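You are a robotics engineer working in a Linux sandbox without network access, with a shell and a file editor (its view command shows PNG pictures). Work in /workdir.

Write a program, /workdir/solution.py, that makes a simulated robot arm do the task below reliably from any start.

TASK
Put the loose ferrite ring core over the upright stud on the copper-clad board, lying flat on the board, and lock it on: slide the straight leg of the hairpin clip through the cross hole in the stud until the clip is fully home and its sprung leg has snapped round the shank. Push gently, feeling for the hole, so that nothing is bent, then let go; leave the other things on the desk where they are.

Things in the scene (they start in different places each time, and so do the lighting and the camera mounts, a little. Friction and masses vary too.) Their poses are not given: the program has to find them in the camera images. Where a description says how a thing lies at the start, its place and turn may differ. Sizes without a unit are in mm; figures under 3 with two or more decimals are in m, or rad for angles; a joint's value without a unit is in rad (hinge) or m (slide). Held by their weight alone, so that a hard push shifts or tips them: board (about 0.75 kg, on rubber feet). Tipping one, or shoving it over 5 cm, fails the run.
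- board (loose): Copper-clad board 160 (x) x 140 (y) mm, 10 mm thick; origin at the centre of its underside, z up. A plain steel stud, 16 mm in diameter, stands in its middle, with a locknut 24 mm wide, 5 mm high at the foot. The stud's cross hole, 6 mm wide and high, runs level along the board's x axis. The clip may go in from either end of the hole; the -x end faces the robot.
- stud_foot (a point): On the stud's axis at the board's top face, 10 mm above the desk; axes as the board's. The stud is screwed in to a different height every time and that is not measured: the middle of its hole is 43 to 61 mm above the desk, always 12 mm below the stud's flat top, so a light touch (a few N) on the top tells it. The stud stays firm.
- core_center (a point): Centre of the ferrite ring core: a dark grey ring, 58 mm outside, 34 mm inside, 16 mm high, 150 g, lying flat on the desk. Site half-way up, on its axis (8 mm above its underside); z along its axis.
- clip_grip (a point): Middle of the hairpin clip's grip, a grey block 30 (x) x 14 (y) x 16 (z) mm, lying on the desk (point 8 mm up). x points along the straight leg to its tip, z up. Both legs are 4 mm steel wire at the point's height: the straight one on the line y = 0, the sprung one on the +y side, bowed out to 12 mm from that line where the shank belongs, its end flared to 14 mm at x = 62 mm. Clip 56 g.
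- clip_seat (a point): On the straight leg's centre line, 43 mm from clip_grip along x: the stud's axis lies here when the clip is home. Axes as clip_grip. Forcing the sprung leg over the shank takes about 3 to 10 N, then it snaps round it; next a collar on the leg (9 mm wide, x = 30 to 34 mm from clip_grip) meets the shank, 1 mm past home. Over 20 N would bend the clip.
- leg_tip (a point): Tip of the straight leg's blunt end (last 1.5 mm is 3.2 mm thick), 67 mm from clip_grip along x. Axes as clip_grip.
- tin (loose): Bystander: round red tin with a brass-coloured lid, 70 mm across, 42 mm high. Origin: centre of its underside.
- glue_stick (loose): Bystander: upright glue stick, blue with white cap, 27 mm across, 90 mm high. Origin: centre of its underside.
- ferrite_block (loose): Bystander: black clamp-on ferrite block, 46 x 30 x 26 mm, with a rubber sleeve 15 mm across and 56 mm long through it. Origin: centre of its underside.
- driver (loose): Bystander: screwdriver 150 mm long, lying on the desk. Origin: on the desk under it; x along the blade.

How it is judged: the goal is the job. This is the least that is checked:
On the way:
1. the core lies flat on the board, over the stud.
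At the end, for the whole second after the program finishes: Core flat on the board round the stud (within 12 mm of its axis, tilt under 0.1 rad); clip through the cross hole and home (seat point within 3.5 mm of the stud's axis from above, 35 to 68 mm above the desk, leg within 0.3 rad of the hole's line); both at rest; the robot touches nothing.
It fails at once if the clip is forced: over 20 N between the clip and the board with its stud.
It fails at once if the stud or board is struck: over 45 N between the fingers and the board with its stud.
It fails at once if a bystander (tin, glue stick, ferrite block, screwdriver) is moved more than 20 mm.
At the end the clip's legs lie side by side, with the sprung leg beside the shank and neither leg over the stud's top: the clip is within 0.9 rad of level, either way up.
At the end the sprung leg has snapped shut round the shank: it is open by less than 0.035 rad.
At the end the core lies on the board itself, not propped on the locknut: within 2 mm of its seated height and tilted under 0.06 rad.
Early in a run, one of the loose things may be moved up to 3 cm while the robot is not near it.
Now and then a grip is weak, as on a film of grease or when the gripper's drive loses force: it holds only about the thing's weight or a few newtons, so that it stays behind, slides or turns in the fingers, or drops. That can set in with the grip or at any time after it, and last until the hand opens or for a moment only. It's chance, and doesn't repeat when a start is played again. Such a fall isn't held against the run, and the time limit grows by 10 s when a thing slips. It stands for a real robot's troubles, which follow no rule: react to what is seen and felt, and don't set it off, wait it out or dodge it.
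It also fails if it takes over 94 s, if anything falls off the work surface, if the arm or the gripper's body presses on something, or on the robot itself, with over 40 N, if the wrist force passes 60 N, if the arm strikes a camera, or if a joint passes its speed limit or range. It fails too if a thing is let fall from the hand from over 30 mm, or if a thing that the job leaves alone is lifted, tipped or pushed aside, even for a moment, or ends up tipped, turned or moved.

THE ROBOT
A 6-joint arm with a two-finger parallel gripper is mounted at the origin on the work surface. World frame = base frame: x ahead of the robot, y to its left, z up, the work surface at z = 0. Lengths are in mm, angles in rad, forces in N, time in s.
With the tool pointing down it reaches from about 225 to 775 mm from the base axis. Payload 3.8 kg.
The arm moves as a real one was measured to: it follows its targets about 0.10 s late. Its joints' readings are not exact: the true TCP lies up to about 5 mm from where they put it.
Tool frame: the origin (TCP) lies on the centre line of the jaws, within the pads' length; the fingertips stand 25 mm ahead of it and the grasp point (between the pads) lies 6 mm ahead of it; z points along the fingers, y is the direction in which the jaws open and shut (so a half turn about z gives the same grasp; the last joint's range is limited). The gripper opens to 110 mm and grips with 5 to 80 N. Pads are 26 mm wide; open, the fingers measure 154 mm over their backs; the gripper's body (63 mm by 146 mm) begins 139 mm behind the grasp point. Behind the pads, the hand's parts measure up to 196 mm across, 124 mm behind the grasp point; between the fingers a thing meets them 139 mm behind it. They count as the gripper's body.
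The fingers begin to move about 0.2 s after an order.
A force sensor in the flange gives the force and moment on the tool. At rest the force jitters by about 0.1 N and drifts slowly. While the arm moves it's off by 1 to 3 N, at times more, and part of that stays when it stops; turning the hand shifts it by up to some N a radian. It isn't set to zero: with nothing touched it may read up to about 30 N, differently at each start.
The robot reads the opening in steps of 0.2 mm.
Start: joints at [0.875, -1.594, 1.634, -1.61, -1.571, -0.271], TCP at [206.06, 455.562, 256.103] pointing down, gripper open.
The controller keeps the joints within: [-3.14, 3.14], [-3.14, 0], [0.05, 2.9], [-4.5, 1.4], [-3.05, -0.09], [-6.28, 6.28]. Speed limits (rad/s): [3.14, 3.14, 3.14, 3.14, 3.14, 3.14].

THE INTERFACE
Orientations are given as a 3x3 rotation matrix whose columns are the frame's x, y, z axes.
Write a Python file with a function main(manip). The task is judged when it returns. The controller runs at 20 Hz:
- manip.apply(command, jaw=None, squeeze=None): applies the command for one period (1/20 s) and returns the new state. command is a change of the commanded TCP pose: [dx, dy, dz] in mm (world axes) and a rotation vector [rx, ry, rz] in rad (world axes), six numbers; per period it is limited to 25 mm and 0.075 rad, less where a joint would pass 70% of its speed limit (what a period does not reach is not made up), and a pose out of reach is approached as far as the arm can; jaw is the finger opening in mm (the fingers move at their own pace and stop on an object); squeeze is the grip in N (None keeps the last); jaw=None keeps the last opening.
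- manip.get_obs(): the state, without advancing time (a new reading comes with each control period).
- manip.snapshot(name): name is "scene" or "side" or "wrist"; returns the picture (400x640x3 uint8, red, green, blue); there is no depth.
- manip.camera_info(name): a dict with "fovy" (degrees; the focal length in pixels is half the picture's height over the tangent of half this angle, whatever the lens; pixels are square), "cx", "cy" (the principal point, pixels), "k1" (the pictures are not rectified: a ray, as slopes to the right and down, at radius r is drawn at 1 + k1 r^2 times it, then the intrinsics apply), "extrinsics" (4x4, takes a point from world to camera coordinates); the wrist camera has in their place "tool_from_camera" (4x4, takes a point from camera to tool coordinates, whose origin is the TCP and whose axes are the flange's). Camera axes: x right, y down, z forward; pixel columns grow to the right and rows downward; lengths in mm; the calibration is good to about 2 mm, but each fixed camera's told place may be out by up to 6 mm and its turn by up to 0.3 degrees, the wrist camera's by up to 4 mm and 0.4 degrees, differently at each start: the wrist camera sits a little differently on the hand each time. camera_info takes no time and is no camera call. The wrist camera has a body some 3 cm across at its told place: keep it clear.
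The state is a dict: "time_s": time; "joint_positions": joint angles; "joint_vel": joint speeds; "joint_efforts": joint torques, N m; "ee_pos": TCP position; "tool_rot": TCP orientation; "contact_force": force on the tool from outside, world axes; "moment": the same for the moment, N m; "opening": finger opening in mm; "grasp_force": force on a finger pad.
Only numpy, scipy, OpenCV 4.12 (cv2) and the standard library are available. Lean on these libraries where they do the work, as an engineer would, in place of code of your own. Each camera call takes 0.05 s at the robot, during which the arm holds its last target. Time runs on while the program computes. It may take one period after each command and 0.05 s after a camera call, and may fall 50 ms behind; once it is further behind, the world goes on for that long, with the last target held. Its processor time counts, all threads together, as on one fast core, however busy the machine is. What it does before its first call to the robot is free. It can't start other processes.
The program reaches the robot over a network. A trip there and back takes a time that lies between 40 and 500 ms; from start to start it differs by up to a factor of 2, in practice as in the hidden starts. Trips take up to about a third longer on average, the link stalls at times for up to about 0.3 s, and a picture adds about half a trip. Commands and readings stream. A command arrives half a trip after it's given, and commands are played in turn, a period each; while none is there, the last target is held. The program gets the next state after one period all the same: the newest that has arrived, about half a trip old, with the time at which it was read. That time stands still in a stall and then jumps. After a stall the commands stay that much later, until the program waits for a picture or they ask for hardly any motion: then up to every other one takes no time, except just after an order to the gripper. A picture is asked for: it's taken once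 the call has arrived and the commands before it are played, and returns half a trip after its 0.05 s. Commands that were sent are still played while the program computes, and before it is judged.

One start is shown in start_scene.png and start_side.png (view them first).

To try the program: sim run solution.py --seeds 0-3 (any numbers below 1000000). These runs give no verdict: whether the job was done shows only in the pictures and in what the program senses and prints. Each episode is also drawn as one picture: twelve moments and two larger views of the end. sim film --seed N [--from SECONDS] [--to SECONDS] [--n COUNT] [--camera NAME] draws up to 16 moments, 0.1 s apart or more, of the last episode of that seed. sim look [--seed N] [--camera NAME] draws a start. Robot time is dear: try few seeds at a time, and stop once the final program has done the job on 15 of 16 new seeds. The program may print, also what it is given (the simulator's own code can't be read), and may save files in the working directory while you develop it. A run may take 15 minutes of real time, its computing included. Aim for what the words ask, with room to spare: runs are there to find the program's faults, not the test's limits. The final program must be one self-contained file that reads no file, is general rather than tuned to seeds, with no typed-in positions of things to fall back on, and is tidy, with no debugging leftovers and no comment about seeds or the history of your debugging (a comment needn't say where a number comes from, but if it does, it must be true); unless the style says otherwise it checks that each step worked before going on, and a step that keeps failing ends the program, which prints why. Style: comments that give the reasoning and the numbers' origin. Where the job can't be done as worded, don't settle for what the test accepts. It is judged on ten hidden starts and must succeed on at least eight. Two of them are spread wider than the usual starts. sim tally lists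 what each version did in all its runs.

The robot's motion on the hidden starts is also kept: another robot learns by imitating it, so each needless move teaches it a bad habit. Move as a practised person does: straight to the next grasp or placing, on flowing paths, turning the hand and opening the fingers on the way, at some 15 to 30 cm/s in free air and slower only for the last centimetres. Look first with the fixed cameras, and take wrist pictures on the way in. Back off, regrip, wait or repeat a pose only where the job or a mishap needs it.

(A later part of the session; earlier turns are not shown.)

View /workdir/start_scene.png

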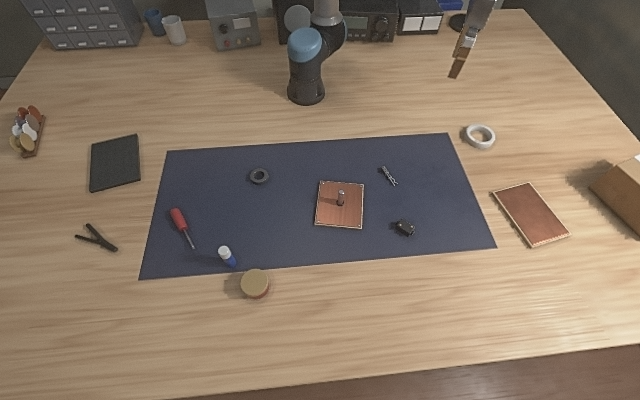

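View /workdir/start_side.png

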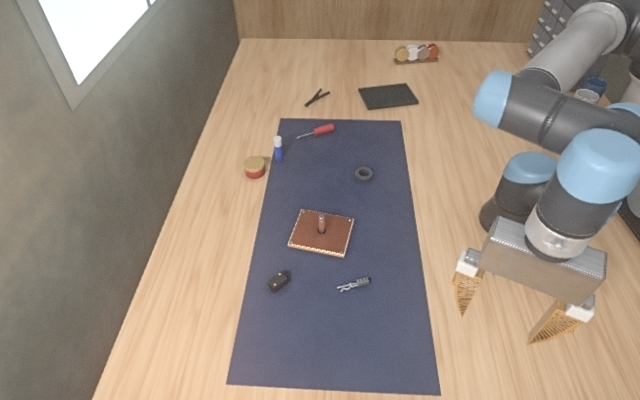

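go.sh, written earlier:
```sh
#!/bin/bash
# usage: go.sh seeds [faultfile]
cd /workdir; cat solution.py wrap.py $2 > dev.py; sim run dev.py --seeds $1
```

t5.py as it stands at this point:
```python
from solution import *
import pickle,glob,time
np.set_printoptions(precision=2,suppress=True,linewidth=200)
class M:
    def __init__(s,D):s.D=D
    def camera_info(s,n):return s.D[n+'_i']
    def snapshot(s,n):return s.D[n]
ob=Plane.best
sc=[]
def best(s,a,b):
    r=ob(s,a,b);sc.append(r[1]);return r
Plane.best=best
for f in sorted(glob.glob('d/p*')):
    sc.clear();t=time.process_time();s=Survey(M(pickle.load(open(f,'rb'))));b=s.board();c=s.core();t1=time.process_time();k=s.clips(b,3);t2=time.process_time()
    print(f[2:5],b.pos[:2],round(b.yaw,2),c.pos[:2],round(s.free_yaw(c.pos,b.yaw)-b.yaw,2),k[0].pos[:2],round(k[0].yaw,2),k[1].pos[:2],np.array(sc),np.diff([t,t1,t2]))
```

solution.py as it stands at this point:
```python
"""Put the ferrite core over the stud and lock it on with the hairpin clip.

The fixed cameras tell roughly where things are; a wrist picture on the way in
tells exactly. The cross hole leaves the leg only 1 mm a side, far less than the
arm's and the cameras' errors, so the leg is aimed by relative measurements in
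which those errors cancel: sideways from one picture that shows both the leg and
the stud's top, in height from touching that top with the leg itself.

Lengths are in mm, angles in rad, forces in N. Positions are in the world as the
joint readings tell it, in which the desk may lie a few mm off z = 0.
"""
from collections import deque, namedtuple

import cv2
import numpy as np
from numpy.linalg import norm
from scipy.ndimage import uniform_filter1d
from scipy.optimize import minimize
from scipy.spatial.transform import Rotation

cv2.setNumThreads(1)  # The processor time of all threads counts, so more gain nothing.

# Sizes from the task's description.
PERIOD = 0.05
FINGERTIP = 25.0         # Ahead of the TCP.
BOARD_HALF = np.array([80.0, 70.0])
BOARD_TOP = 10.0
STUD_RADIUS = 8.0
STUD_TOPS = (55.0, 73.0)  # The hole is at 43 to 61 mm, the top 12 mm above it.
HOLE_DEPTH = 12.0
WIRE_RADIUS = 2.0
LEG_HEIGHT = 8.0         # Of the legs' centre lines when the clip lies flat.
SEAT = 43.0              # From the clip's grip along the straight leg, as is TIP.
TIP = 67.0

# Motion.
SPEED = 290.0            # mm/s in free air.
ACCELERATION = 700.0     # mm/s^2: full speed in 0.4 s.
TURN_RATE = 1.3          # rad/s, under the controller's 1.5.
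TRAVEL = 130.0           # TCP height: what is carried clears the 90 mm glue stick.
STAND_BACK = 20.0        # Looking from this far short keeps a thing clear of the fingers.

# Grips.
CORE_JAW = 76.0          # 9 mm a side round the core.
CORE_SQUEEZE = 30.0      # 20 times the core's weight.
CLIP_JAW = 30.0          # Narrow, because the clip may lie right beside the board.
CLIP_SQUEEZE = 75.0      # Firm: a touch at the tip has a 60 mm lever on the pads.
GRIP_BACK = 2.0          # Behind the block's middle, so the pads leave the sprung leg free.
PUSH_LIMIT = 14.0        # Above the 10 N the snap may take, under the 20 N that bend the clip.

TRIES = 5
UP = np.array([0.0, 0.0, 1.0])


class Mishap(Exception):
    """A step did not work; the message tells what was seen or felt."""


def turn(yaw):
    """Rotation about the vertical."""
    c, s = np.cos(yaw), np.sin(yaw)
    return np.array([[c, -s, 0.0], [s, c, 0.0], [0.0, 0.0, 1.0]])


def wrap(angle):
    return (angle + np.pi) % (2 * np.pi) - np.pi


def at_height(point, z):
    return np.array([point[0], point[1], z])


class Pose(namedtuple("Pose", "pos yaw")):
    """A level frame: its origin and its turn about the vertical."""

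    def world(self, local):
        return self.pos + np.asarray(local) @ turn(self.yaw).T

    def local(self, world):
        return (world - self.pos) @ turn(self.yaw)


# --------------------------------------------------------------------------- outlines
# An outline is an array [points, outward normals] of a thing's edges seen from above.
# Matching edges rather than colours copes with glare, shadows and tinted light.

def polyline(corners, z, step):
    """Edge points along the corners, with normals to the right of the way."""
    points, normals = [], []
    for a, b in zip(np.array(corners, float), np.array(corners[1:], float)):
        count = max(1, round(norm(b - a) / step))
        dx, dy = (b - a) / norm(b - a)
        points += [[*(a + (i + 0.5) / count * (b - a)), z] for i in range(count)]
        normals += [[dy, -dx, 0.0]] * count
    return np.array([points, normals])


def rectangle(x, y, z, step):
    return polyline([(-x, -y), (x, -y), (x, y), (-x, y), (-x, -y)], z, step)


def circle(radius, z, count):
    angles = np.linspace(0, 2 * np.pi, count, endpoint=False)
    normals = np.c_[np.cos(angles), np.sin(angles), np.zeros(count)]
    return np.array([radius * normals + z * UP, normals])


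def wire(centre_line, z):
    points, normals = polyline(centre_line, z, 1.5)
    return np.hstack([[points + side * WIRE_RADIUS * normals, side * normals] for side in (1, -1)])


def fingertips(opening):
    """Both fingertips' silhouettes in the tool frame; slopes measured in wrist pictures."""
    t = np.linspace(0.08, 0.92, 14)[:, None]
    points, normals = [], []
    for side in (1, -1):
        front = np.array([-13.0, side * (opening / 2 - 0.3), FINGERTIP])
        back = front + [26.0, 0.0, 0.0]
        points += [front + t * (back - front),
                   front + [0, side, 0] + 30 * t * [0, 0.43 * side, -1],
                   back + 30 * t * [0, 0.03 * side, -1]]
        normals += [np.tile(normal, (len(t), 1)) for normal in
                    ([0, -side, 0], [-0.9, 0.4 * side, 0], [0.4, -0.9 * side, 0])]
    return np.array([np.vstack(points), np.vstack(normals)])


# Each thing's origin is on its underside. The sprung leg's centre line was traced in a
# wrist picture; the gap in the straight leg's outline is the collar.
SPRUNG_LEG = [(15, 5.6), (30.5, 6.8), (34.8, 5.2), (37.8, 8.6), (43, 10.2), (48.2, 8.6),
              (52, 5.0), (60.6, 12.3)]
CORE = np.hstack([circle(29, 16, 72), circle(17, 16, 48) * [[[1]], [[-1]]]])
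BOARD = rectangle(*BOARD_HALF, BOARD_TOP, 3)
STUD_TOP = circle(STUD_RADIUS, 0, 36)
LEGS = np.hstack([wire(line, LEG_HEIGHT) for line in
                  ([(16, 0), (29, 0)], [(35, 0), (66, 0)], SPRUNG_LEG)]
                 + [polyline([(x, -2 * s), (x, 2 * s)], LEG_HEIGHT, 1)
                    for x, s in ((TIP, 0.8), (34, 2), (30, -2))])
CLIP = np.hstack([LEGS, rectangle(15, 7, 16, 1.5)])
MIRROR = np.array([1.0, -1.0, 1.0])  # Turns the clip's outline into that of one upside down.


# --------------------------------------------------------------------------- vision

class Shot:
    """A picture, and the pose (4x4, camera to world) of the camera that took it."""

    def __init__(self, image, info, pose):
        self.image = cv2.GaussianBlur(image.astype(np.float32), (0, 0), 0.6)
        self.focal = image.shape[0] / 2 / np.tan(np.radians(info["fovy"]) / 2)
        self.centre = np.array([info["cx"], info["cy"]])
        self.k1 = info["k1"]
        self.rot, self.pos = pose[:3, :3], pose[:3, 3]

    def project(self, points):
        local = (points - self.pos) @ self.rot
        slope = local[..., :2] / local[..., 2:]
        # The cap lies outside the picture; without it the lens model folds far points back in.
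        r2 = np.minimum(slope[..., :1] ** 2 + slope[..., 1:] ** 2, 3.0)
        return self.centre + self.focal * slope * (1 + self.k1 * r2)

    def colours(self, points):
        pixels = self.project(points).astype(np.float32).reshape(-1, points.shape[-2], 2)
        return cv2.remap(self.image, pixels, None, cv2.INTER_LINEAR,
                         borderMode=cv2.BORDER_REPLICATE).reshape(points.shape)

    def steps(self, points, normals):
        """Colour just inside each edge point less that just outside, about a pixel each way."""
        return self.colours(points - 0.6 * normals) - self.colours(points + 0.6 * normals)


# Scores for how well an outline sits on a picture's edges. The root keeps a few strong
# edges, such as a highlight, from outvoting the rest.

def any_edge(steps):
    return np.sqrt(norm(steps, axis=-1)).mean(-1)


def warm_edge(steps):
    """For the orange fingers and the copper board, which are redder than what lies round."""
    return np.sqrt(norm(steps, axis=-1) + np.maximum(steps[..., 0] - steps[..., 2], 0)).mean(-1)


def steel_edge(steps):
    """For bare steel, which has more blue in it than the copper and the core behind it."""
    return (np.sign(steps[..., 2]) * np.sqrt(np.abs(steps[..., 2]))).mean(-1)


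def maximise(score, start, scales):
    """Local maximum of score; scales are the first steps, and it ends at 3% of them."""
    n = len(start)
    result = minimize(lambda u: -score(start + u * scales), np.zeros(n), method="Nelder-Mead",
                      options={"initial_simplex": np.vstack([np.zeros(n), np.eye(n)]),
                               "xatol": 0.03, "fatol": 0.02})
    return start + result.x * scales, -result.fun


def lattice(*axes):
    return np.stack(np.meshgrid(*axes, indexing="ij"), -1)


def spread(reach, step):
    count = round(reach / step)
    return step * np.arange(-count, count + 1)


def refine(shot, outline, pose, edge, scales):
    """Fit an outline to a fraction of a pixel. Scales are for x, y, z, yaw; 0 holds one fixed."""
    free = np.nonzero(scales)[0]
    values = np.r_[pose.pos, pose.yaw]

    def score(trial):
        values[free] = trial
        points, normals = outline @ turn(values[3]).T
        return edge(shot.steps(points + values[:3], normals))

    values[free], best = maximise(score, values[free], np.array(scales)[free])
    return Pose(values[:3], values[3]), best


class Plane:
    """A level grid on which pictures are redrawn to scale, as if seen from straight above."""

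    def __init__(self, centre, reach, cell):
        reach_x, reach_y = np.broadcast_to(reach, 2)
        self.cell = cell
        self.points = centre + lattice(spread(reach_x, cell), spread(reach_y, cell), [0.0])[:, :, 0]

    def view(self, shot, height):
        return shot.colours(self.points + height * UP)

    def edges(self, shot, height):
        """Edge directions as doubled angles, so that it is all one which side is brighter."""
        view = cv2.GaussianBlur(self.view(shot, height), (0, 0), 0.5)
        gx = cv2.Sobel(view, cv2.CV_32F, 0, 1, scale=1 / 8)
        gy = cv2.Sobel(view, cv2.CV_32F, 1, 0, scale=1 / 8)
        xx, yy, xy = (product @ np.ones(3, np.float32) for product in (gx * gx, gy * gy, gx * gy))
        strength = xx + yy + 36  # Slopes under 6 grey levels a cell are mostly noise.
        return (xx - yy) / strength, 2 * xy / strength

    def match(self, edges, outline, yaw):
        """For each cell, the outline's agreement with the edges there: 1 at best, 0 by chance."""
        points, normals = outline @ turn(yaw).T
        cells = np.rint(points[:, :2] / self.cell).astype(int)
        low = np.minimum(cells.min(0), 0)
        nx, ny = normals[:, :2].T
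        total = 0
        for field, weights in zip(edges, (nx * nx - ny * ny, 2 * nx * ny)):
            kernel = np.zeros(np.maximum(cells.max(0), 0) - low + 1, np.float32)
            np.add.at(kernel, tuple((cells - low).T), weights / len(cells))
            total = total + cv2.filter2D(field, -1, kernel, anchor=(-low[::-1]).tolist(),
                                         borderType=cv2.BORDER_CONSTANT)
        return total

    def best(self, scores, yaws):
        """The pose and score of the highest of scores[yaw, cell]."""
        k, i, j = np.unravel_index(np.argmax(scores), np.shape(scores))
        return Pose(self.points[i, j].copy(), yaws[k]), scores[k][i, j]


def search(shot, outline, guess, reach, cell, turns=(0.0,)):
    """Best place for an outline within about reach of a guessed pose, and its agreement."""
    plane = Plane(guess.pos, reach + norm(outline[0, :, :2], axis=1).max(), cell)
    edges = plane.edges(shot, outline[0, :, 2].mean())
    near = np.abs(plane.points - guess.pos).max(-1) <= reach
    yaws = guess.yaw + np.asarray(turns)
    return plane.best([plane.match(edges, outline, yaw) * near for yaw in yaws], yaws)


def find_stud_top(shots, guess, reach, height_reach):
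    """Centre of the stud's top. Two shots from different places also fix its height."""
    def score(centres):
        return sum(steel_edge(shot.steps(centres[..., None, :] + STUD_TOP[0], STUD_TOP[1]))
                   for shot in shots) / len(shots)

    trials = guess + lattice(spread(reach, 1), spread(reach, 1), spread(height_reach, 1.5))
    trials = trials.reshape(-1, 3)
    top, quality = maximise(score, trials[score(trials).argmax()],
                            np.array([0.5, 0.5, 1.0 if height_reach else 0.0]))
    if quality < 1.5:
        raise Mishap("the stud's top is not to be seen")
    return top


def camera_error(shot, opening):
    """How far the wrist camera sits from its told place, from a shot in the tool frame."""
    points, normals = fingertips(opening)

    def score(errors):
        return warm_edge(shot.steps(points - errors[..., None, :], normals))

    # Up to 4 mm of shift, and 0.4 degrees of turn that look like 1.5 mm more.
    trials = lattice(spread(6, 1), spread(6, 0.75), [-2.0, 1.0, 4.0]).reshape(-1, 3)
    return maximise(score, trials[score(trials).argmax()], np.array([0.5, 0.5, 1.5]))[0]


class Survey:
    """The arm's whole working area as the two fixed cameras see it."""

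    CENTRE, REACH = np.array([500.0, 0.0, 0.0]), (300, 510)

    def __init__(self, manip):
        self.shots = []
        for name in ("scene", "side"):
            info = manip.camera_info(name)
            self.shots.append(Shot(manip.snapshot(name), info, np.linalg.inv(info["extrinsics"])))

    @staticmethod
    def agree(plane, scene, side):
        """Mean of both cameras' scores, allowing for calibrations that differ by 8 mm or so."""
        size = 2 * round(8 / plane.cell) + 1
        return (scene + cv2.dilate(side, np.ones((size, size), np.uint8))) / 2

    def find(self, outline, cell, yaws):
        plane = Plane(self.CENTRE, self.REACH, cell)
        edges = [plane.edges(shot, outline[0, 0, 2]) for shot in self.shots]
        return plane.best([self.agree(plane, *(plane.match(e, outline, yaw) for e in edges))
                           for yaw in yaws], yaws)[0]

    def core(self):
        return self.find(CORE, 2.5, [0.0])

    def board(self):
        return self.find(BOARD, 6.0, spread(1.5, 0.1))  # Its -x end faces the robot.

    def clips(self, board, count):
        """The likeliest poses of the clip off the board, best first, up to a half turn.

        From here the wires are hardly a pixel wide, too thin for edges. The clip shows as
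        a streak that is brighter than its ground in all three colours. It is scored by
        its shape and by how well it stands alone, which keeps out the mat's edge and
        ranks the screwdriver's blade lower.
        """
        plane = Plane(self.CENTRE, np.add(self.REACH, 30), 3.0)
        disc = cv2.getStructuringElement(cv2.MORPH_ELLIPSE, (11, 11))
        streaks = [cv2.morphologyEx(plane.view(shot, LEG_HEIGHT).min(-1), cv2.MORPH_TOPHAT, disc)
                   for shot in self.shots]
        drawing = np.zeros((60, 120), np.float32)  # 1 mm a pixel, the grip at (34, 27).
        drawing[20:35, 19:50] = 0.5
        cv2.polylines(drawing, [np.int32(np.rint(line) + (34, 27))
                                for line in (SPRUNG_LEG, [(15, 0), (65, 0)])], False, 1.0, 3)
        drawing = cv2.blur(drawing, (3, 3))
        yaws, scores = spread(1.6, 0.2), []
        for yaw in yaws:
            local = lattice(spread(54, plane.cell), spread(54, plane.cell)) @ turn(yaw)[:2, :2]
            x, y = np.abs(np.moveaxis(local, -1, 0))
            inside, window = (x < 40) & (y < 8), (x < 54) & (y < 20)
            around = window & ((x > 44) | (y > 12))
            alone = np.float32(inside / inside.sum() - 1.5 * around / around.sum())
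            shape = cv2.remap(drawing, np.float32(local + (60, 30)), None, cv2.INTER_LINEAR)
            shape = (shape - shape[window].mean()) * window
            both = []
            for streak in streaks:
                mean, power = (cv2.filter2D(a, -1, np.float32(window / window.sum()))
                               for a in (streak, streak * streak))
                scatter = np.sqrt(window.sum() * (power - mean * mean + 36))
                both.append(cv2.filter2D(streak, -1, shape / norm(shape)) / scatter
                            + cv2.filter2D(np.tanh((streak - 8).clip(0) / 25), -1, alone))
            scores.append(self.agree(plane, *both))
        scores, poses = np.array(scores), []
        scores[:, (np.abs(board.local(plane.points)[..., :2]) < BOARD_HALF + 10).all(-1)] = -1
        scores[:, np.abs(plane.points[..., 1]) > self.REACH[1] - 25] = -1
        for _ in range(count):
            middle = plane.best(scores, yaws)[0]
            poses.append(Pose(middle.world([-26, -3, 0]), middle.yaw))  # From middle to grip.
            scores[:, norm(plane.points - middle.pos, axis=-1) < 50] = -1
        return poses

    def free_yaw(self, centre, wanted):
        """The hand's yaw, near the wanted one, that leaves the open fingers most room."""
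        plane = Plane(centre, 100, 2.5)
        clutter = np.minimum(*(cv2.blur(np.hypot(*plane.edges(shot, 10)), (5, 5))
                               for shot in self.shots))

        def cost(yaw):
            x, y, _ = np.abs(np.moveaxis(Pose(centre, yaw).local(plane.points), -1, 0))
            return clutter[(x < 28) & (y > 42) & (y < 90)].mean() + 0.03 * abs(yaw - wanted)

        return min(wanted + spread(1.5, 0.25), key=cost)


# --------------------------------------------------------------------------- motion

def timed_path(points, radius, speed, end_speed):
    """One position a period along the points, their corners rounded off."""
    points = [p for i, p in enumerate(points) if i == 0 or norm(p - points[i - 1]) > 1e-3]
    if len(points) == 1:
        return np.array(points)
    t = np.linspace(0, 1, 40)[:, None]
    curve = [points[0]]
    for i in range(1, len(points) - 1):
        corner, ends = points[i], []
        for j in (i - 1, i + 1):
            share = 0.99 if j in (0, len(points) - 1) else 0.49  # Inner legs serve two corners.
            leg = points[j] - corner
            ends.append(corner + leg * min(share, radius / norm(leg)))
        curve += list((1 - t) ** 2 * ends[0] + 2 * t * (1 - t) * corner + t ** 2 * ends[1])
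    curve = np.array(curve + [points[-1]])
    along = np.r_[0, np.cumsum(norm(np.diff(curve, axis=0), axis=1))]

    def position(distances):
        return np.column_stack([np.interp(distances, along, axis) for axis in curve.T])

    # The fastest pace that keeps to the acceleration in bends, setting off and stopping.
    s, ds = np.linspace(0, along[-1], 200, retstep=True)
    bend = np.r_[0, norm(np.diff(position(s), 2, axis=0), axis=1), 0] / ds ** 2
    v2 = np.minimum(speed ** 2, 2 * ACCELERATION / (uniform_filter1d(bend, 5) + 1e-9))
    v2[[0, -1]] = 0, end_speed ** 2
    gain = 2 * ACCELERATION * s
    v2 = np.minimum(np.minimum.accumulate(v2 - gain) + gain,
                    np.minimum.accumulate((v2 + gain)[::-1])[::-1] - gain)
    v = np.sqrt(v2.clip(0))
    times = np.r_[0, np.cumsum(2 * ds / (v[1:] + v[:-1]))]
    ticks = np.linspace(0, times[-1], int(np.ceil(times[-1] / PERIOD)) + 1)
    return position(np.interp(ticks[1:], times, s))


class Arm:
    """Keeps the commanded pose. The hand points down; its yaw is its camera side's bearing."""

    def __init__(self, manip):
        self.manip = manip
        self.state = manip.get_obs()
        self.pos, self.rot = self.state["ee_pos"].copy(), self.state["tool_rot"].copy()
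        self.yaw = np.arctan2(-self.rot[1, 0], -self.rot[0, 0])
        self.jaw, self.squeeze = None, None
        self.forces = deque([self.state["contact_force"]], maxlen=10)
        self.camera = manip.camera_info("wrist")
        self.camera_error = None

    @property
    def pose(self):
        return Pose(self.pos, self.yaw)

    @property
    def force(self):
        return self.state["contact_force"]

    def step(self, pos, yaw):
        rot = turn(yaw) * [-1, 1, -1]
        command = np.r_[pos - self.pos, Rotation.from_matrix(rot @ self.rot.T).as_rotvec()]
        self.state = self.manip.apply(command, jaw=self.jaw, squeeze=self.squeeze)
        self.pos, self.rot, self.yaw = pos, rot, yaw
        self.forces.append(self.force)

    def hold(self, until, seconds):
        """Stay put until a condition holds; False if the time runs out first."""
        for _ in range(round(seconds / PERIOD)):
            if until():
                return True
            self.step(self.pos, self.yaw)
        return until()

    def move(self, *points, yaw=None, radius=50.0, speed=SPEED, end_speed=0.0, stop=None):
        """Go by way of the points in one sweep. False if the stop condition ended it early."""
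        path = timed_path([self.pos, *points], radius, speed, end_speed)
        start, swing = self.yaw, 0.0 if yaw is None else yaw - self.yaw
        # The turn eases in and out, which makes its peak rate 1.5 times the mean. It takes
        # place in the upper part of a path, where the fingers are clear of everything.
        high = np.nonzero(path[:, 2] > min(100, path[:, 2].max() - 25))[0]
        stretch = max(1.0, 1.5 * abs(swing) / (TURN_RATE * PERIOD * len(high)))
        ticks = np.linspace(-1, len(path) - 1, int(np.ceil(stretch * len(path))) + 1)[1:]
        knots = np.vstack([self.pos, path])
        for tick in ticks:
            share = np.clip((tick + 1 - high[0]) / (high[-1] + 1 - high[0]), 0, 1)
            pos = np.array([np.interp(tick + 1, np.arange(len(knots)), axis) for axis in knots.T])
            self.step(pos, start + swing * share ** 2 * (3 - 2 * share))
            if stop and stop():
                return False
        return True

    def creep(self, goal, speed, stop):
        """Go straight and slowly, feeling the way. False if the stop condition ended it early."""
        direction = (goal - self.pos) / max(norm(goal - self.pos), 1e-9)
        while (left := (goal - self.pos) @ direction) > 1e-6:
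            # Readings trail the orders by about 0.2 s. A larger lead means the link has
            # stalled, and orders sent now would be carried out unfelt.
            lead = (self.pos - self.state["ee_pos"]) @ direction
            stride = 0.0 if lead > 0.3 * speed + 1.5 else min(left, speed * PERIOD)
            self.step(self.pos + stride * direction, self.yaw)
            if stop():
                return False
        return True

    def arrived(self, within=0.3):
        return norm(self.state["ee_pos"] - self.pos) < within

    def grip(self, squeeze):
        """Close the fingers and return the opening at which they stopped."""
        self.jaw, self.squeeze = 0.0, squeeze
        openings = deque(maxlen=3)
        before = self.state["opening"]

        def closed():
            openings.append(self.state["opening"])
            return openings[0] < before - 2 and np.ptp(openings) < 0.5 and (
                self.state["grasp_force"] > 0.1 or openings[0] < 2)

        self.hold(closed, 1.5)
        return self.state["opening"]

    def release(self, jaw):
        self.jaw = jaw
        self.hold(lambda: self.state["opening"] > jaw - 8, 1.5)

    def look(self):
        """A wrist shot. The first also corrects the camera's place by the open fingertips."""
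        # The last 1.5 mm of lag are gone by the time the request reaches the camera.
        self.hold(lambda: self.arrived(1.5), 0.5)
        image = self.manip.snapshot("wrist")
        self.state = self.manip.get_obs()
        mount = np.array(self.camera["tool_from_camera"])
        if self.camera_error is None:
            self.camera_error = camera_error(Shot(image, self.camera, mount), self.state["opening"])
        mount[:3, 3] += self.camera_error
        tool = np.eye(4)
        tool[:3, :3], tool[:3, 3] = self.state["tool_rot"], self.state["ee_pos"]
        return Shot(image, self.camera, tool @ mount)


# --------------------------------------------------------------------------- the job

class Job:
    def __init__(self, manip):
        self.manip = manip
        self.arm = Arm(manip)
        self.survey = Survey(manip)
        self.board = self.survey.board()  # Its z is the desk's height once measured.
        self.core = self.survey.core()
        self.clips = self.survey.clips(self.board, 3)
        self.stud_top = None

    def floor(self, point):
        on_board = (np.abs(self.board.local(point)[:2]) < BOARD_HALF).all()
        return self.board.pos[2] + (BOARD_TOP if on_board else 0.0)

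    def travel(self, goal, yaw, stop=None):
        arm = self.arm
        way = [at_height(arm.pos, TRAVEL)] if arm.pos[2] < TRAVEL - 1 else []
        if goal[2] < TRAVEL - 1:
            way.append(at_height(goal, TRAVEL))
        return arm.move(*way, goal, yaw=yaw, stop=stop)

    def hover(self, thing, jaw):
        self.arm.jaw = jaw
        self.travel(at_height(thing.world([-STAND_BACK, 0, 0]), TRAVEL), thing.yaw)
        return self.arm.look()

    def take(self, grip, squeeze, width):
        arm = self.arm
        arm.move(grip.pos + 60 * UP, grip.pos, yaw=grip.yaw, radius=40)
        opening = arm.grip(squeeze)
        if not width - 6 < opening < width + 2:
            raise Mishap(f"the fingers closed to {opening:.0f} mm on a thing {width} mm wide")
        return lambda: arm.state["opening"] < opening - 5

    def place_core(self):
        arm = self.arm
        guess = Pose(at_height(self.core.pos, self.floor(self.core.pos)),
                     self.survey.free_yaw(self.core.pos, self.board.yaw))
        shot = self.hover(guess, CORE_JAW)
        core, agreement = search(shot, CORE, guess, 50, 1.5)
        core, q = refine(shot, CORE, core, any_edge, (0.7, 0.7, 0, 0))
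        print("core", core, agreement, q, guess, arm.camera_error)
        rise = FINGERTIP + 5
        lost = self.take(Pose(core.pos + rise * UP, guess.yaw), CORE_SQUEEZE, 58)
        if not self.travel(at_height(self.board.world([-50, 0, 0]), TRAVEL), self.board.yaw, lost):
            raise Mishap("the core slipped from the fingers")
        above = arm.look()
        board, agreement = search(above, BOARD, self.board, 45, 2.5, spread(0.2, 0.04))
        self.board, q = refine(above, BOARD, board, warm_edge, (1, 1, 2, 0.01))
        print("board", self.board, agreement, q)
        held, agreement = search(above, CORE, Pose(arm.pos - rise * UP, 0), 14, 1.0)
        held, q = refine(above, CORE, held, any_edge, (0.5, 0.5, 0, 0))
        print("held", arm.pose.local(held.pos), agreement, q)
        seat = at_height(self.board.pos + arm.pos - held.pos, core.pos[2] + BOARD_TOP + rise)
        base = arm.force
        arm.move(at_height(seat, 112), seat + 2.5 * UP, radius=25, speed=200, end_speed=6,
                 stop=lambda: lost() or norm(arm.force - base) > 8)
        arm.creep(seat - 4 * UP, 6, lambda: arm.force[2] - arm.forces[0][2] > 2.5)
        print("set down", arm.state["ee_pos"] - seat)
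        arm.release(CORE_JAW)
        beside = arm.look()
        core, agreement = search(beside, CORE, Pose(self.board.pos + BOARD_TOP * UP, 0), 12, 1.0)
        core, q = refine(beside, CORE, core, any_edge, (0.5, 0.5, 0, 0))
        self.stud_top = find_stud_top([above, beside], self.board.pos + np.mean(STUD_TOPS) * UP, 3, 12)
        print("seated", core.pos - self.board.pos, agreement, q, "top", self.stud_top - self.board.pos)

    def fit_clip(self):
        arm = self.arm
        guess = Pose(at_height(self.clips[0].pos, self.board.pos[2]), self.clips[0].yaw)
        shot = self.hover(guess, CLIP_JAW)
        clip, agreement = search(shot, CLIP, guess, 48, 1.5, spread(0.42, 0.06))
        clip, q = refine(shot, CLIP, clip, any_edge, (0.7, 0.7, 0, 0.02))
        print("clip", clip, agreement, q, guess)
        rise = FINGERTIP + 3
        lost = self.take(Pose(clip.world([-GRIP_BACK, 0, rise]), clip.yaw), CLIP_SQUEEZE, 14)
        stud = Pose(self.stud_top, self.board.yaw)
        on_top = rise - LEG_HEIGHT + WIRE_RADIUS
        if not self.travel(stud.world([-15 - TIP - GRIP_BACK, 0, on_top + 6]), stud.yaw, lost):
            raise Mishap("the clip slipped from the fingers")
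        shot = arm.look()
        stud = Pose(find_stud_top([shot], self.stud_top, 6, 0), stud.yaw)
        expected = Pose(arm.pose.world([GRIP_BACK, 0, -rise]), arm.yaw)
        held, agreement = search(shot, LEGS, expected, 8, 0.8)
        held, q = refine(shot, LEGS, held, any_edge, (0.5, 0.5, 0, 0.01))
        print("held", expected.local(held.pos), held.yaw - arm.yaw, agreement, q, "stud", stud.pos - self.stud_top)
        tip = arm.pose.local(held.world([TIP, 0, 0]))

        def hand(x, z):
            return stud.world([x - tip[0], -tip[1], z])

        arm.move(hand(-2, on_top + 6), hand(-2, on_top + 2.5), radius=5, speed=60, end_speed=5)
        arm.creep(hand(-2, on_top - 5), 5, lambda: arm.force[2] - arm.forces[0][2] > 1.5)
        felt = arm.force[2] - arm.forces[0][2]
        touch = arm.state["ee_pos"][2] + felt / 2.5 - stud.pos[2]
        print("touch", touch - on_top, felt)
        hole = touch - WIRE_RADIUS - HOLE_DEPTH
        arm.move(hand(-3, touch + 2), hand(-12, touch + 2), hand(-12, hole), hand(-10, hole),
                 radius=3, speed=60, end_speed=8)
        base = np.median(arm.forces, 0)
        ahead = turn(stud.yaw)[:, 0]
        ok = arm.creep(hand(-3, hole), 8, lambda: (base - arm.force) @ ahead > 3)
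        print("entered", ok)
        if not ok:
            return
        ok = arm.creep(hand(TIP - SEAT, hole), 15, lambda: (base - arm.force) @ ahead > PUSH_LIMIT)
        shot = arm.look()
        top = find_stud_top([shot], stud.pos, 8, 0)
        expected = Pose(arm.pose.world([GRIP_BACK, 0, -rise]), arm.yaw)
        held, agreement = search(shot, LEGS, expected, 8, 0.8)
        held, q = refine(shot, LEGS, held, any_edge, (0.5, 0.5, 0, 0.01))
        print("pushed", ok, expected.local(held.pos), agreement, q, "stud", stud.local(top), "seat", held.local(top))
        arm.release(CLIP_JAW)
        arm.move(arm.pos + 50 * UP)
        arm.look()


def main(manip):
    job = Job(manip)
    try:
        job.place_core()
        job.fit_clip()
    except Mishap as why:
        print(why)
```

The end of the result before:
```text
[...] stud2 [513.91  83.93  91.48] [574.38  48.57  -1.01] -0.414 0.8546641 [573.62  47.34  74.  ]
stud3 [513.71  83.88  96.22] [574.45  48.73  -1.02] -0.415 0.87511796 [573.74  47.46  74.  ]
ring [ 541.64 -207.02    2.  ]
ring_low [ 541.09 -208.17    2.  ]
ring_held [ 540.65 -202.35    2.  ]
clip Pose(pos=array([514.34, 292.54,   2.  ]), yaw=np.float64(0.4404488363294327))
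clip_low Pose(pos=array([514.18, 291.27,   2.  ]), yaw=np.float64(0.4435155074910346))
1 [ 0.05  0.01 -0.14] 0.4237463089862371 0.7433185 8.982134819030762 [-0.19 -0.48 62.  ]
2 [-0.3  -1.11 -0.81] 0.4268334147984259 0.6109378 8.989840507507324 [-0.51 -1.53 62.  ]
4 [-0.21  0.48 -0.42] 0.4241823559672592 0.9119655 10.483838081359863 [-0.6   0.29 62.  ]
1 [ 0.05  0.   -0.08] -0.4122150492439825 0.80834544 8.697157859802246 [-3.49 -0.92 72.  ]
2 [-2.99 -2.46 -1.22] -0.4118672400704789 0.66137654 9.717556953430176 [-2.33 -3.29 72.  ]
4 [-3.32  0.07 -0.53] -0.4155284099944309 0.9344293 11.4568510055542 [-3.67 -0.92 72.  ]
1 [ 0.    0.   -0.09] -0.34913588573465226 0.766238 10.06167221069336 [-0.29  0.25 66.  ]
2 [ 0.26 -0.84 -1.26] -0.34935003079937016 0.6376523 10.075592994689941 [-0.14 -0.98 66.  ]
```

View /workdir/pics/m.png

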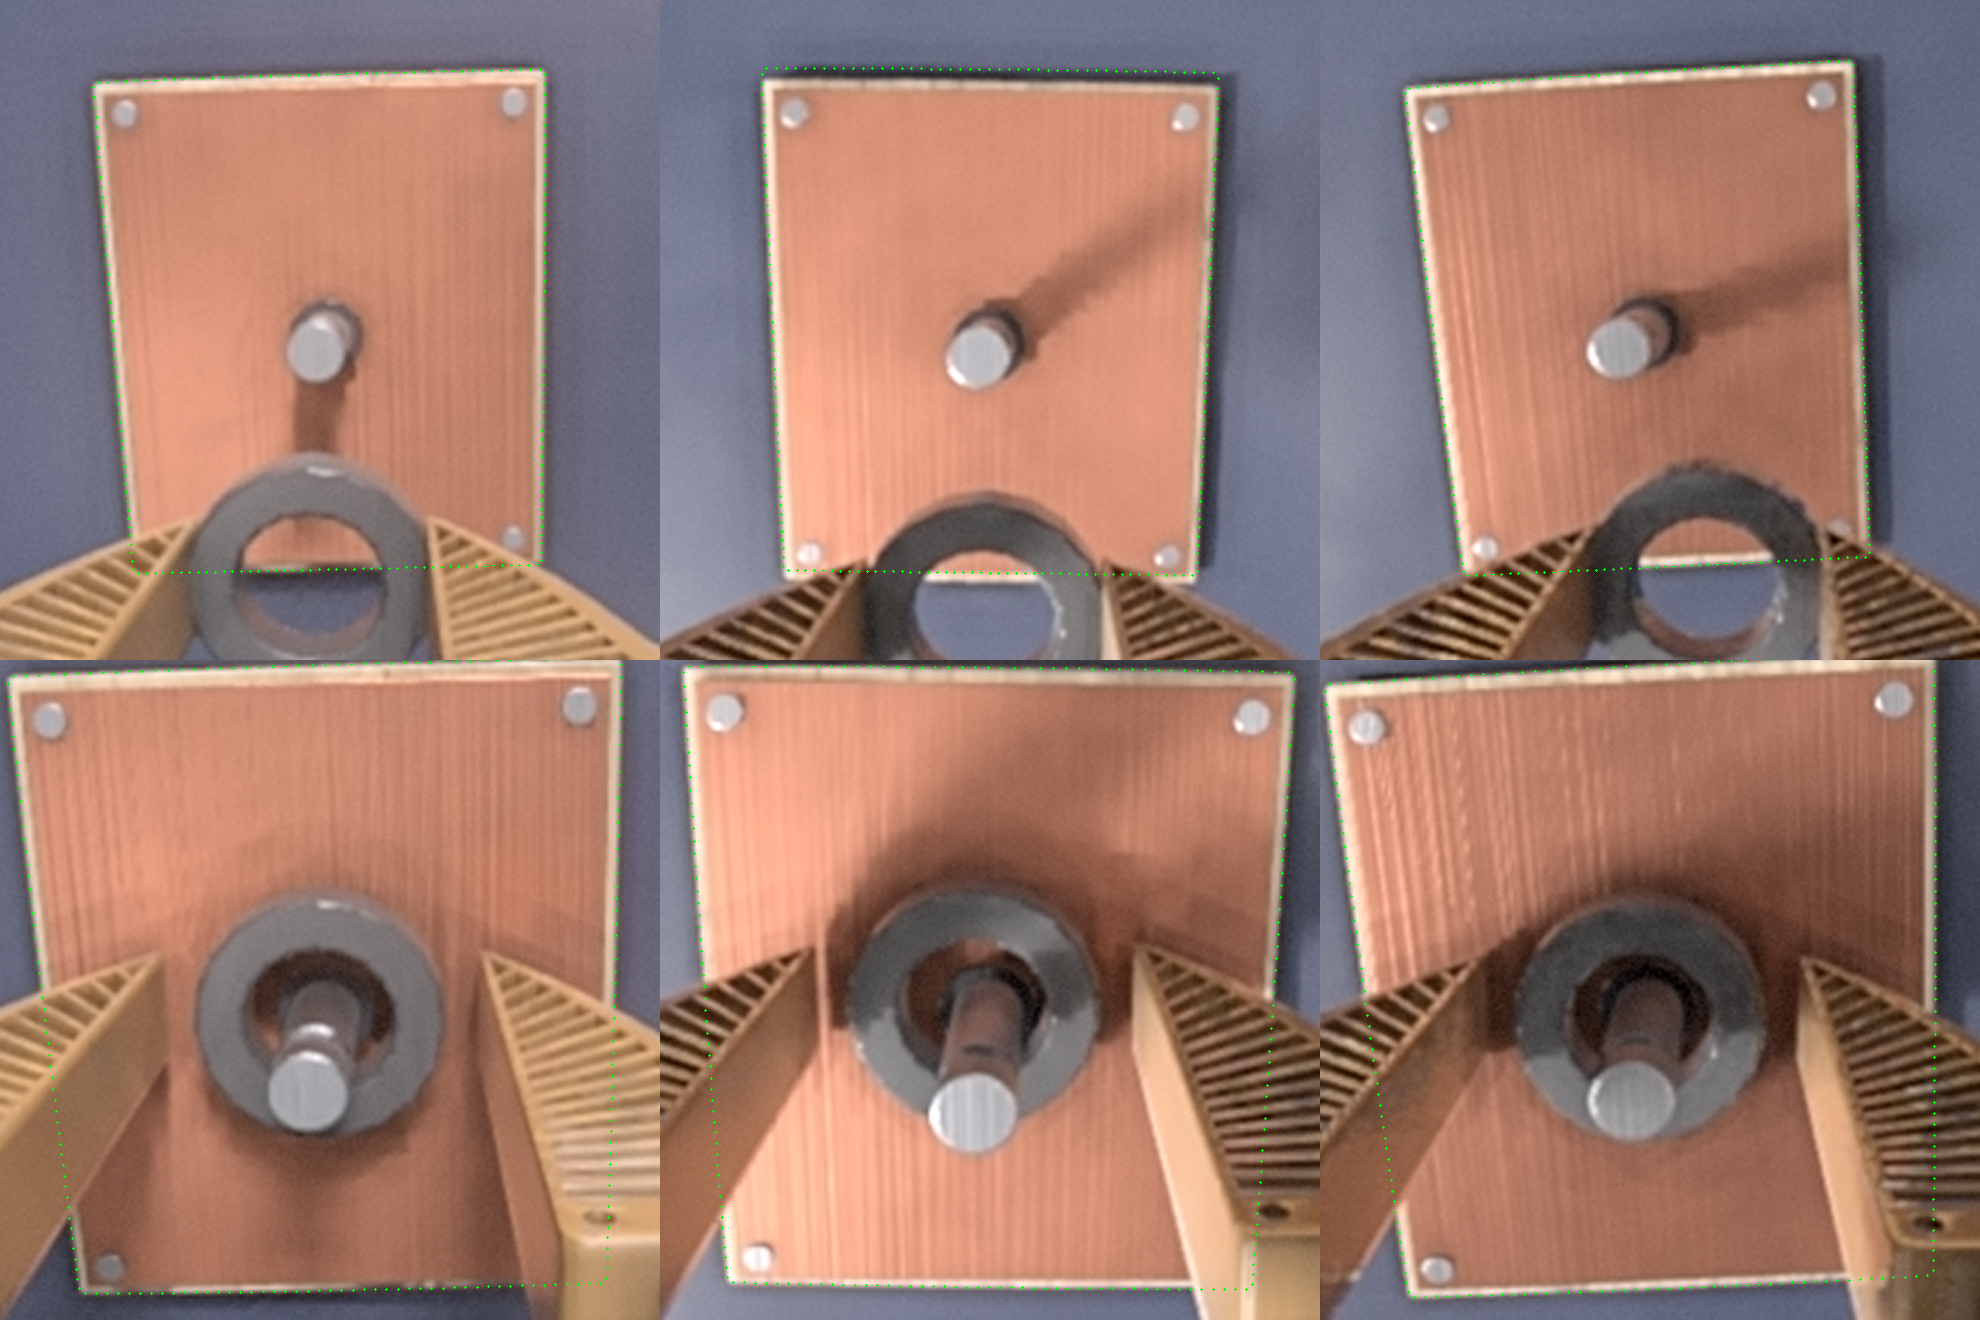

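```bash
cd /workdir; cat > ed.py <<'E'
s=open('solution.py').read()
def rep(a,b,n=1):
    global s
    assert s.count(a)>=1,a
    s=s.replace(a,b)
def between(a,b,new):
    global s
    i=s.index(a);j=s.index(b,i);s=s[:i]+new+s[j:]
between('    def clips(self, board','    def free_yaw','''    def clips(self, board):
        """Likely poses of the clip off the board, best first, each up to a half turn.

        From here the wires are hardly a pixel wide, too thin for edges. The clip shows as
        a lone streak, brighter than its ground in all three colours. So does the
        screwdriver's blade, so the best streaks are then compared with a drawing.
        """
        plane = Plane(self.CENTRE, np.add(self.REACH, 30), 3.0)
        # The first 8 grey levels are noise; beyond some 30, brighter is no more telling.
        streaks = [np.tanh((plane.streaks(shot) - 8).clip(0) / 25) for shot in self.shots]
        yaws, scores = spread(1.6, 0.2), []
        for yaw in yaws:
            local = lattice(spread(54, plane.cell), spread(54, plane.cell)) @ turn(yaw)[:2, :2]
            x, y = np.abs(np.moveaxis(local, -1, 0))
            inside = (x < 40) & (y < 8)
            around = (x < 54) & (y < 20) & ((x > 44) | (y > 12))
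            kernel = np.float32(inside / inside.sum() - 1.5 * around / around.sum())
            scores.append(self.agree(plane, *(cv2.filter2D(s, -1, kernel) for s in streaks)))
        scores = np.array(scores)
        scores[:, board.covers(plane.points, BOARD_HALF + 10)] = -1
        scores[:, np.abs(plane.points[..., 1]) > self.REACH[1] - 25] = -1

        def likeness(pose):
            patch = Plane(pose.pos, (63, 27), 3.0, pose.yaw)
            return np.mean([cv2.matchTemplate(patch.streaks(shot), CLIP_DRAWING,
                                              cv2.TM_CCOEFF_NORMED).max() for shot in self.shots])

        found = []
        for _ in range(5):
            middle, alone = plane.best(scores, yaws)
            scores[:, norm(plane.points - middle.pos, axis=-1) < 50] = -1
            middle = max((Pose(middle.pos, middle.yaw + t) for t in spread(0.2, 0.1)), key=likeness)
            grip = middle.world([-CLIP_MIDDLE, -3, 0])
            found.append((alone + likeness(middle), Pose(grip, middle.yaw)))
        return [pose for _, pose in sorted(found, key=lambda item: -item[0])]

''')
rep('''    def __init__(self, centre, reach, cell):
        reach_x, reach_y = np.broadcast_to(reach, 2)
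        self.cell = cell
        self.points = centre + lattice(spread(reach_x, cell), spread(reach_y, cell), [0.0])[:, :, 0]
''','''    def __init__(self, centre, reach, cell, yaw=0.0):
        x, y = (spread(r, cell) for r in np.broadcast_to(reach, 2))
        self.cell = cell
        self.points = Pose(centre, yaw).world(lattice(x, y, [0.0])[:, :, 0])
''')
rep('''    def edges(self, shot, height):''','''    def streaks(self, shot):
        """By how much things under 30 mm wide outshine their ground in their dimmest colour."""
        disc = cv2.getStructuringElement(cv2.MORPH_ELLIPSE, (2 * round(15 / self.cell) + 1,) * 2)
        return cv2.morphologyEx(self.view(shot, LEG_HEIGHT).min(-1), cv2.MORPH_TOPHAT, disc)

    def edges(self, shot, height):''')
rep('''        return (world - self.pos) @ turn(self.yaw)
''','''        return (world - self.pos) @ turn(self.yaw)

    def covers(self, world, half_sizes):
        """Whether points lie over a rectangle centred on this frame."""
        return (np.abs(self.local(world)[..., :2]) < half_sizes).all(-1)
''')
rep('''# Each thing's origin is on''','''def clip_drawing():
    """The clip's brightness at 3 mm a cell, rows along its length: wires 1, block 0.5."""
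    drawing = np.zeros((39, 108), np.float32)  # Drawn at 1 mm a pixel, the grip at (28, 16).
    drawing[9:24, 13:44] = 0.5
    legs = [np.int32(np.rint(line) + (28, 16)) for line in (SPRUNG_LEG, [(15, 0), (65, 0)])]
    cv2.polylines(drawing, legs, False, 1.0, 3)
    return cv2.GaussianBlur(cv2.resize(drawing.T, (13, 36), interpolation=cv2.INTER_AREA), (0, 0), 0.6)


# Each thing's origin is on''')
rep('''MIRROR =''','''CLIP_DRAWING = clip_drawing()
CLIP_MIDDLE = 26.0  # From the grip to half-way along the whole clip.
MIRROR =''')
rep('front = np.array([-13.0, side * (opening / 2 - 0.3), FINGERTIP])','front = np.array([-13.0, side * (opening / 2 - 0.3), FINGERTIP - 2])')
rep('[-2.0, 1.0, 4.0]','[-3.0, 0.0, 3.0]')
rep('''    free = np.nonzero(scales)[0]
    values = np.r_[pose.pos, pose.yaw]
''','''    # A coarse match may sit on a shadow's edge, so first try a few steps each way.
    shifts = Pose(pose.pos, pose.yaw).world(
        lattice(spread(4, 1) * scales[0], spread(4, 1) * scales[1], [0.0]).reshape(-1, 3))
    points, normals = outline @ turn(pose.yaw).T
    values = np.r_[shifts[edge(shot.steps(shifts[:, None] + points, normals)).argmax()], pose.yaw]
    free = np.nonzero(scales)[0]
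''')
rep('Pose(pose.pos, pose.yaw).world(\n        lattice(spread(4, 1) * scales[0], spread(4, 1) * scales[1], [0.0]).reshape(-1, 3))','pose.world(lattice(spread(4, 1), spread(4, 1), [0.0]).reshape(-1, 3) * scales[0])')
between('def find_stud_top','def camera_error','''def find_stud_top(shot, guess, reach):
    """Centre of the stud's top, taken to be at the guess's height; reach is along x and y."""
    def score(shifts):
        centres = guess.pos + shifts @ turn(guess.yaw).T[:2]
        return steel_edge(shot.steps(centres[..., None, :] + STUD_TOP[0], STUD_TOP[1]))

    trials = lattice(spread(reach[0], 0.8), spread(reach[1], 0.8)).reshape(-1, 2)
    shift, quality = maximise(score, trials[score(trials).argmax()], 0.4)
    print("   disc", quality)
    if quality < 2:
        raise Mishap("the stud's top is not to be seen")
    return Pose(guess.world([*shift, 0]), guess.yaw)


def intersect(rays):
    """The point nearest to rays, each given by two points."""
    across = [np.eye(3) - np.outer(b - a, b - a) / norm(b - a) ** 2 for a, b in rays]
    return np.linalg.solve(sum(across), sum(m @ a for m, (a, _) in zip(across, rays)))


''')
rep('self.survey.clips(self.board, 3)','self.survey.clips(self.board)')
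rep('CLIP_SQUEEZE = 75.0','CLIP_SQUEEZE = 60.0')
rep('width - 6 < opening','width - 8 < opening')
rep('''        return lambda: arm.state["opening"] < opening - 5''','''        print("opening", opening)
        return lambda: arm.state["opening"] < opening - 4''')
rep('''        self.stud_top = find_stud_top([above, beside], self.board.pos + np.mean(STUD_TOPS) * UP, 3, 12)
''','''        guess = Pose(self.board.pos + np.mean(STUD_TOPS) * UP, self.board.yaw)
        self.stud_top = intersect([(s.pos, find_stud_top(s, guess, (8, 5)).pos) for s in (above, beside)])
''')
rep('stud = Pose(find_stud_top([shot], self.stud_top, 6, 0), stud.yaw)','stud = find_stud_top(shot, stud, (6, 6))')
between('        ok = arm.creep(hand(TIP - SEAT','        arm.release(CLIP_JAW)','''        ok = arm.creep(hand(TIP - SEAT, hole), 15, lambda: (base - arm.force) @ ahead > PUSH_LIMIT)
        for k in range(3):
            shot = arm.look()
            top = find_stud_top(shot, stud, (16, 6))
            expected = Pose(arm.pose.world([GRIP_BACK, 0, -rise]), arm.yaw)
            held, agreement = search(shot, LEGS, expected, 8, 0.8)
            held, q = refine(shot, LEGS, held, any_edge, (0.5, 0.5, 0, 0.01))
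            print("pushed", ok, expected.local(held.pos), agreement, q, "stud", stud.local(top.pos), "seat", held.local(top.pos))
            stud = top
            short = held.local(top.pos)[0] - SEAT
            if short < 2 or k == 2:
                break
            p0 = arm.pos
            n = int(short / 0.25)
            for i in range(1, n + 1):
                arm.step(p0 + ahead * i * 0.25 + UP * 1.0 * np.sin(i * 2 * np.pi / 8), arm.yaw)
                if (base - arm.force) @ ahead > PUSH_LIMIT:
                    break
''')
open('solution.py','w').write(s)
E
python3 ed.py; sed -i 's/s.clips(b,3)/s.clips(b)/' t5.py; sed 's/return \[pose for _, pose in sorted(found.*/print(np.sort([f[0] for f in found])[::-1],end=" ");return [pose for _, pose in sorted(found, key=lambda item: -item[0])]/' solution.py > sol2.py; sed 's/from solution/from sol2/; s/,np.array(sc)//' t5.py > t5b.py; OPENBLAS_NUM_THREADS=1 python3 t5b.py; ./go.sh 0-3
```

```text
[1.5  1.08 1.03 0.95 0.85] p00 [566.  48.] -0.4 [ 530.  -207.5] 0.0 [501.22 293.11] 0.4 [ 726.15 -257.15] [0.15 0.17]
[1.69 1.17 1.04 0.97 0.83] p01 [566. 108.] 0.4 [472.5 427.5] 0.75 [ 493.74 -152.17] -0.5 [ 576.19 -439.23] [0.14 0.17]
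[1.63 1.11 1.04 1.02 0.68] p03 [566.  84.] 0.1 [ 517.5 -217.5] 0.0 [497.83 242.61] -0.1 [728.76 242.08] [0.14 0.16]
[1.65 1.31 1.02 0.86 0.83] p04 [542.  54.] -0.4 [515. 300.] 0.0 [534. -99.] 0.0 [ 615. -363.] [0.14 0.17]
[1.63 1.29 0.78 0.73 0.59] p05 [590.  66.] -0.4 [ 577.5 -152.5] 0.0 [455.83 272.61] -0.1 [ 565.11 -359.11] [0.13 0.17]
[1.57 1.14 1.14 1.03 1.01] p06 [656.  30.] -0.2 [ 437.5 -102.5] 0.0 [411. 369.] 0.0 [728.76 236.08] [0.14 0.18]
[1.43 0.94 0.91 0.86 0.8 ] p07 [554. 108.] 0.3 [ 475. -120.] 0.0 [363. 402.] 0.0 [ 616.62 -390.1 ] [0.14 0.17]
[1.53 1.09 1.09 1.01 0.94] p08 [566. 102.] -0.3 [392.5 277.5] 0.0 [ 611.83 -198.39] -0.1 [255.15 426.85] [0.14 0.18]
[1.35 1.04 1.02 0.95 0.92] p09 [566.  54.] -0.1 [460.  407.5] 0.0 [ 601.18 -189.54] -0.7 [ 729.17 -298.28] [0.14 0.17]
[1.58 1.22 1.02 0.96 0.82] p10 [590.  54.] 0.3 [392.5 212.5] 0.0 [ 492.27 -121.18] -0.3 [ 610.11 -416.11] [0.14 0.17]
[1.47 1.12 1.01 1.01 0.82] p11 [602.  42.] -0.3 [ 372.5 -240. ] 0.0 [471.22 365.11] 0.4 [ 549.22 -429.89] [0.14 0.16]
[1.61 1.03 0.98 0.97 0.81] p12 [548. 108.] -0.3 [412.5 312.5] 0.0 [ 420.88 -238.64] -0.4 [ 620.05 -376.55] [0.14 0.17]
[1.52 1.4  1.1  1.05 0.99] p13 [626.  -6.] -0.4 [ 447.5 -155. ] 0.0 [400.11 270.89] 0.2 [ 599.83 -372.39] [0.14 0.17]
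[1.62 1.32 1.   0.97 0.74] p14 [614. 156.] -0.2 [ 590. -205.] 0.0 [554.73 307.56] -0.8 [ 627. -402.] [0.14 0.17]
[1.6  1.17 1.08 0.8  0.78] p15 [590.  60.] 0.3 [435.  392.5] 0.0 [570.43 -92.58] 0.1 [ 734.76 -397.9 ] [0.14 0.17]
[1.56 1.17 1.05 0.9  0.81] p16 [584.  72.] -0.1 [450. 250.] 0.0 [ 436.18 -249.54] -0.7 [264.15 234.85] [0.14 0.18]
[1.59 1.06 1.   0.91 0.88] p17 [578.  96.] -0.4 [ 377.5 -210. ] 0.0 [387.43 291.42] 0.1 [261.15 171.85] [0.14 0.17]
[1.57 1.04 1.03 0.99 0.74] p18 [572.  60.] -0.1 [410. 415.] -0.75 [539.83 -42.39] -0.1 [732.54  66.87] [0.14 0.18]
[1.61 1.09 1.07 0.78 0.74] p19 [560.  90.] -0.4 [415.  337.5] 0.0 [ 405.22 -234.89] 0.4 [ 731.76 -312.92] [0.14 0.17]
[1.62 1.12 1.09 1.07 0.82] p20 [554. 108.] -0.4 [535.  327.5] 0.0 [ 594.27 -163.18] -0.3 [255.15 417.85] [0.14 0.17]
[1.67 1.3  1.09 1.05 0.87] p21 [542.  60.] 0.0 [517.5 367.5] 0.0 [ 452.83 -267.39] -0.1 [ 578.83 -432.39] [0.14 0.17]
[1.52 1.15 1.03 1.   0.72] p22 [584.  78.] -0.4 [ 550.  -202.5] 0.0 [393.24 336.84] 0.6 [ 501.22 -444.89] [0.14 0.17]
seed 0: ran (17.62 s, 0.49 s of it while the program computed)
  peaks (forces smoothed over 0.04 s; joint_speed as a share of its limit): {'wrist_N': 11.49, 'joint_speed': 0.25}
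  printed:
      4.0 core [ 541.2  -206.67    0.  ]@-0.400 0.92 6.45 [ 530.  -207.5    0. ]@-0.400 [-2.26 -0.   -0.63]
      5.3 opening 55.20
      7.3 board [574.54  48.7    2.97]@-0.414 0.80 10.11
      7.4 held [ -0.83  -0.13 -30.  ] 0.68 5.83
      9.0 set down [0.01 0.   0.3 ]
      9.6    disc 6.68
      9.6    disc 7.57
      9.6 seated [ 1.2  -0.31 10.  ] 0.55 4.68 top [-1.27 -1.47 68.98]
     11.6 clip [514.11 293.41   2.97]@0.441 0.73 8.80 [501.22 293.11   2.97]@0.400
     12.9 opening 11.19
     14.8    disc 9.78
     14.8 held [-1.29  0.85  0.  ] -0.01 0.64 7.15 stud [0.72 1.08 0.  ]
     15.2 touch 6.19 1.95
     16.2 entered False
     16.2 key 9518
seed 1: ran (24.98 s, 0.48 s of it while the program computed)
  peaks (forces smoothed over 0.04 s; joint_speed as a share of its limit): {'wrist_N': 12.57, 'joint_speed': 0.22}
  printed:
      2.7 core [468.41 431.22   0.  ]@1.150 0.87 5.72 [472.5 427.5   0. ]@1.150 [-1.   -2.97 -0.52]
      4.0 opening 54.43
      6.4 board [562.78 109.59   1.85]@0.424 0.74 8.97
      6.5 held [ -1.01   0.56 -30.  ] 0.59 5.08
      8.1 set down [-0.11 -0.    0.05]
      8.7    disc 5.94
      8.7    disc 7.00
      8.7 seated [ 2.45  0.31 10.  ] 0.70 4.89 top [ 0.23 -1.03 62.79]
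     10.9 clip [ 494.52 -150.88    1.85]@-0.452 0.71 8.00 [ 493.74 -152.17    1.85]@-0.500
     12.2 opening 11.39
     14.3    disc 8.93
     14.3 held [-0.36 -0.11  0.  ] 0.01 0.73 7.94 stud [-0.92  1.37  0.  ]
     16.0 touch -1.69 1.73
     17.4 entered True
     19.6    disc 7.51
     19.6 pushed True [-1.47 -0.57  0.  ] 0.49 6.86 stud [10.71 -1.86  0.  ] seat [54.75 -2.93 21.69]
     22.2    disc 7.12
     22.2 pushed True [-1.3   0.02  0.  ] 0.58 6.96 stud [ 0.68 -0.15  0.  ] seat [43.82 -1.57 22.69]
     23.6 key 13813
seed 2: ran (22.16 s, 0.5 s of it while the program computed)
  peaks (forces smoothed over 0.04 s; joint_speed as a share of its limit): {'wrist_N': 14.94, 'joint_speed': 0.37}
  printed:
      3.1 core [515.24 299.78   0.  ]@-0.400 0.94 6.59 [515. 300.   0.]@-0.400 [-2.74 -0.16 -2.59]
      4.5 opening 54.23
      6.5 board [552.98  76.97   3.16]@-0.350 0.73 10.07
      6.5 held [ -0.39  -0.47 -30.  ] 0.65 5.45
      8.2 set down [-0.07  0.    0.19]
      8.9    disc 6.38
      8.9    disc 6.97
      8.9 seated [ 1.11 -0.39 10.  ] 0.58 4.66 top [-0.37 -0.25 66.31]
     10.8 clip [ 539.22 -103.2     3.16]@0.062 0.73 9.02 [534.   -99.     3.16]@0.000
     12.1 opening 11.19
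     14.1    disc 8.86
     14.1 held [-1.21  0.11  0.  ] -0.00 0.70 8.83 stud [0.22 0.8  0.  ]
     15.6 touch -0.28 1.96
     17.0 entered True
     19.4    disc 4.64
     19.4 pushed True [-0.98 -0.39  0.  ] 0.56 7.97 stud [ 0.63 -1.15  0.  ] seat [43.4  -1.   20.28]
     20.8 key 7362
seed 3: ran (20.32 s, 0.43 s of it while the program computed)
  peaks (forces smoothed over 0.04 s; joint_speed as a share of its limit): {'wrist_N': 15.24, 'joint_speed': 0.25}
  printed:
      4.0 core [ 518.21 -217.65    0.  ]@0.100 0.88 6.55 [ 517.5 -217.5    0. ]@0.100 [ 0.15 -0.83  1.19]
      5.3 opening 54.81
      7.5 board [567.26  89.37   1.77]@0.093 0.77 9.63
      7.5 held [  0.57  -0.48 -30.  ] 0.71 5.50
      8.5 set down [-0.06 -0.03  3.41]
      9.1    disc 6.96
      9.1    disc 4.14
      9.1 seated [-0.16  0.48 10.  ] 0.65 5.38 top [ 0.03 -1.15 56.97]
     10.8 clip [501.74 245.31   1.77]@-0.006 0.73 8.72 [497.83 242.61   1.77]@-0.100
     12.1 opening 8.88
     13.8    disc 10.12
     13.8 held [0.06 0.17 0.  ] -0.01 0.69 8.02 stud [-0.37  1.14  0.  ]
     14.2 touch 6.04 2.66
     15.7 entered True
     17.8    disc 3.63
     17.8 pushed True [-0.49  0.13  0.  ] 0.71 8.63 stud [0.96 3.11 0.  ] seat [44.48  3.01 13.96]
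     19.0 key 8735
seed 0 drawn, picture: /workdir/pics/film_30_0.png
seed 1 drawn, picture: /workdir/pics/film_30_1.png
seed 2 drawn, picture: /workdir/pics/film_30_2.png
seed 3 drawn, picture: /workdir/pics/film_30_3.png
4 run
```

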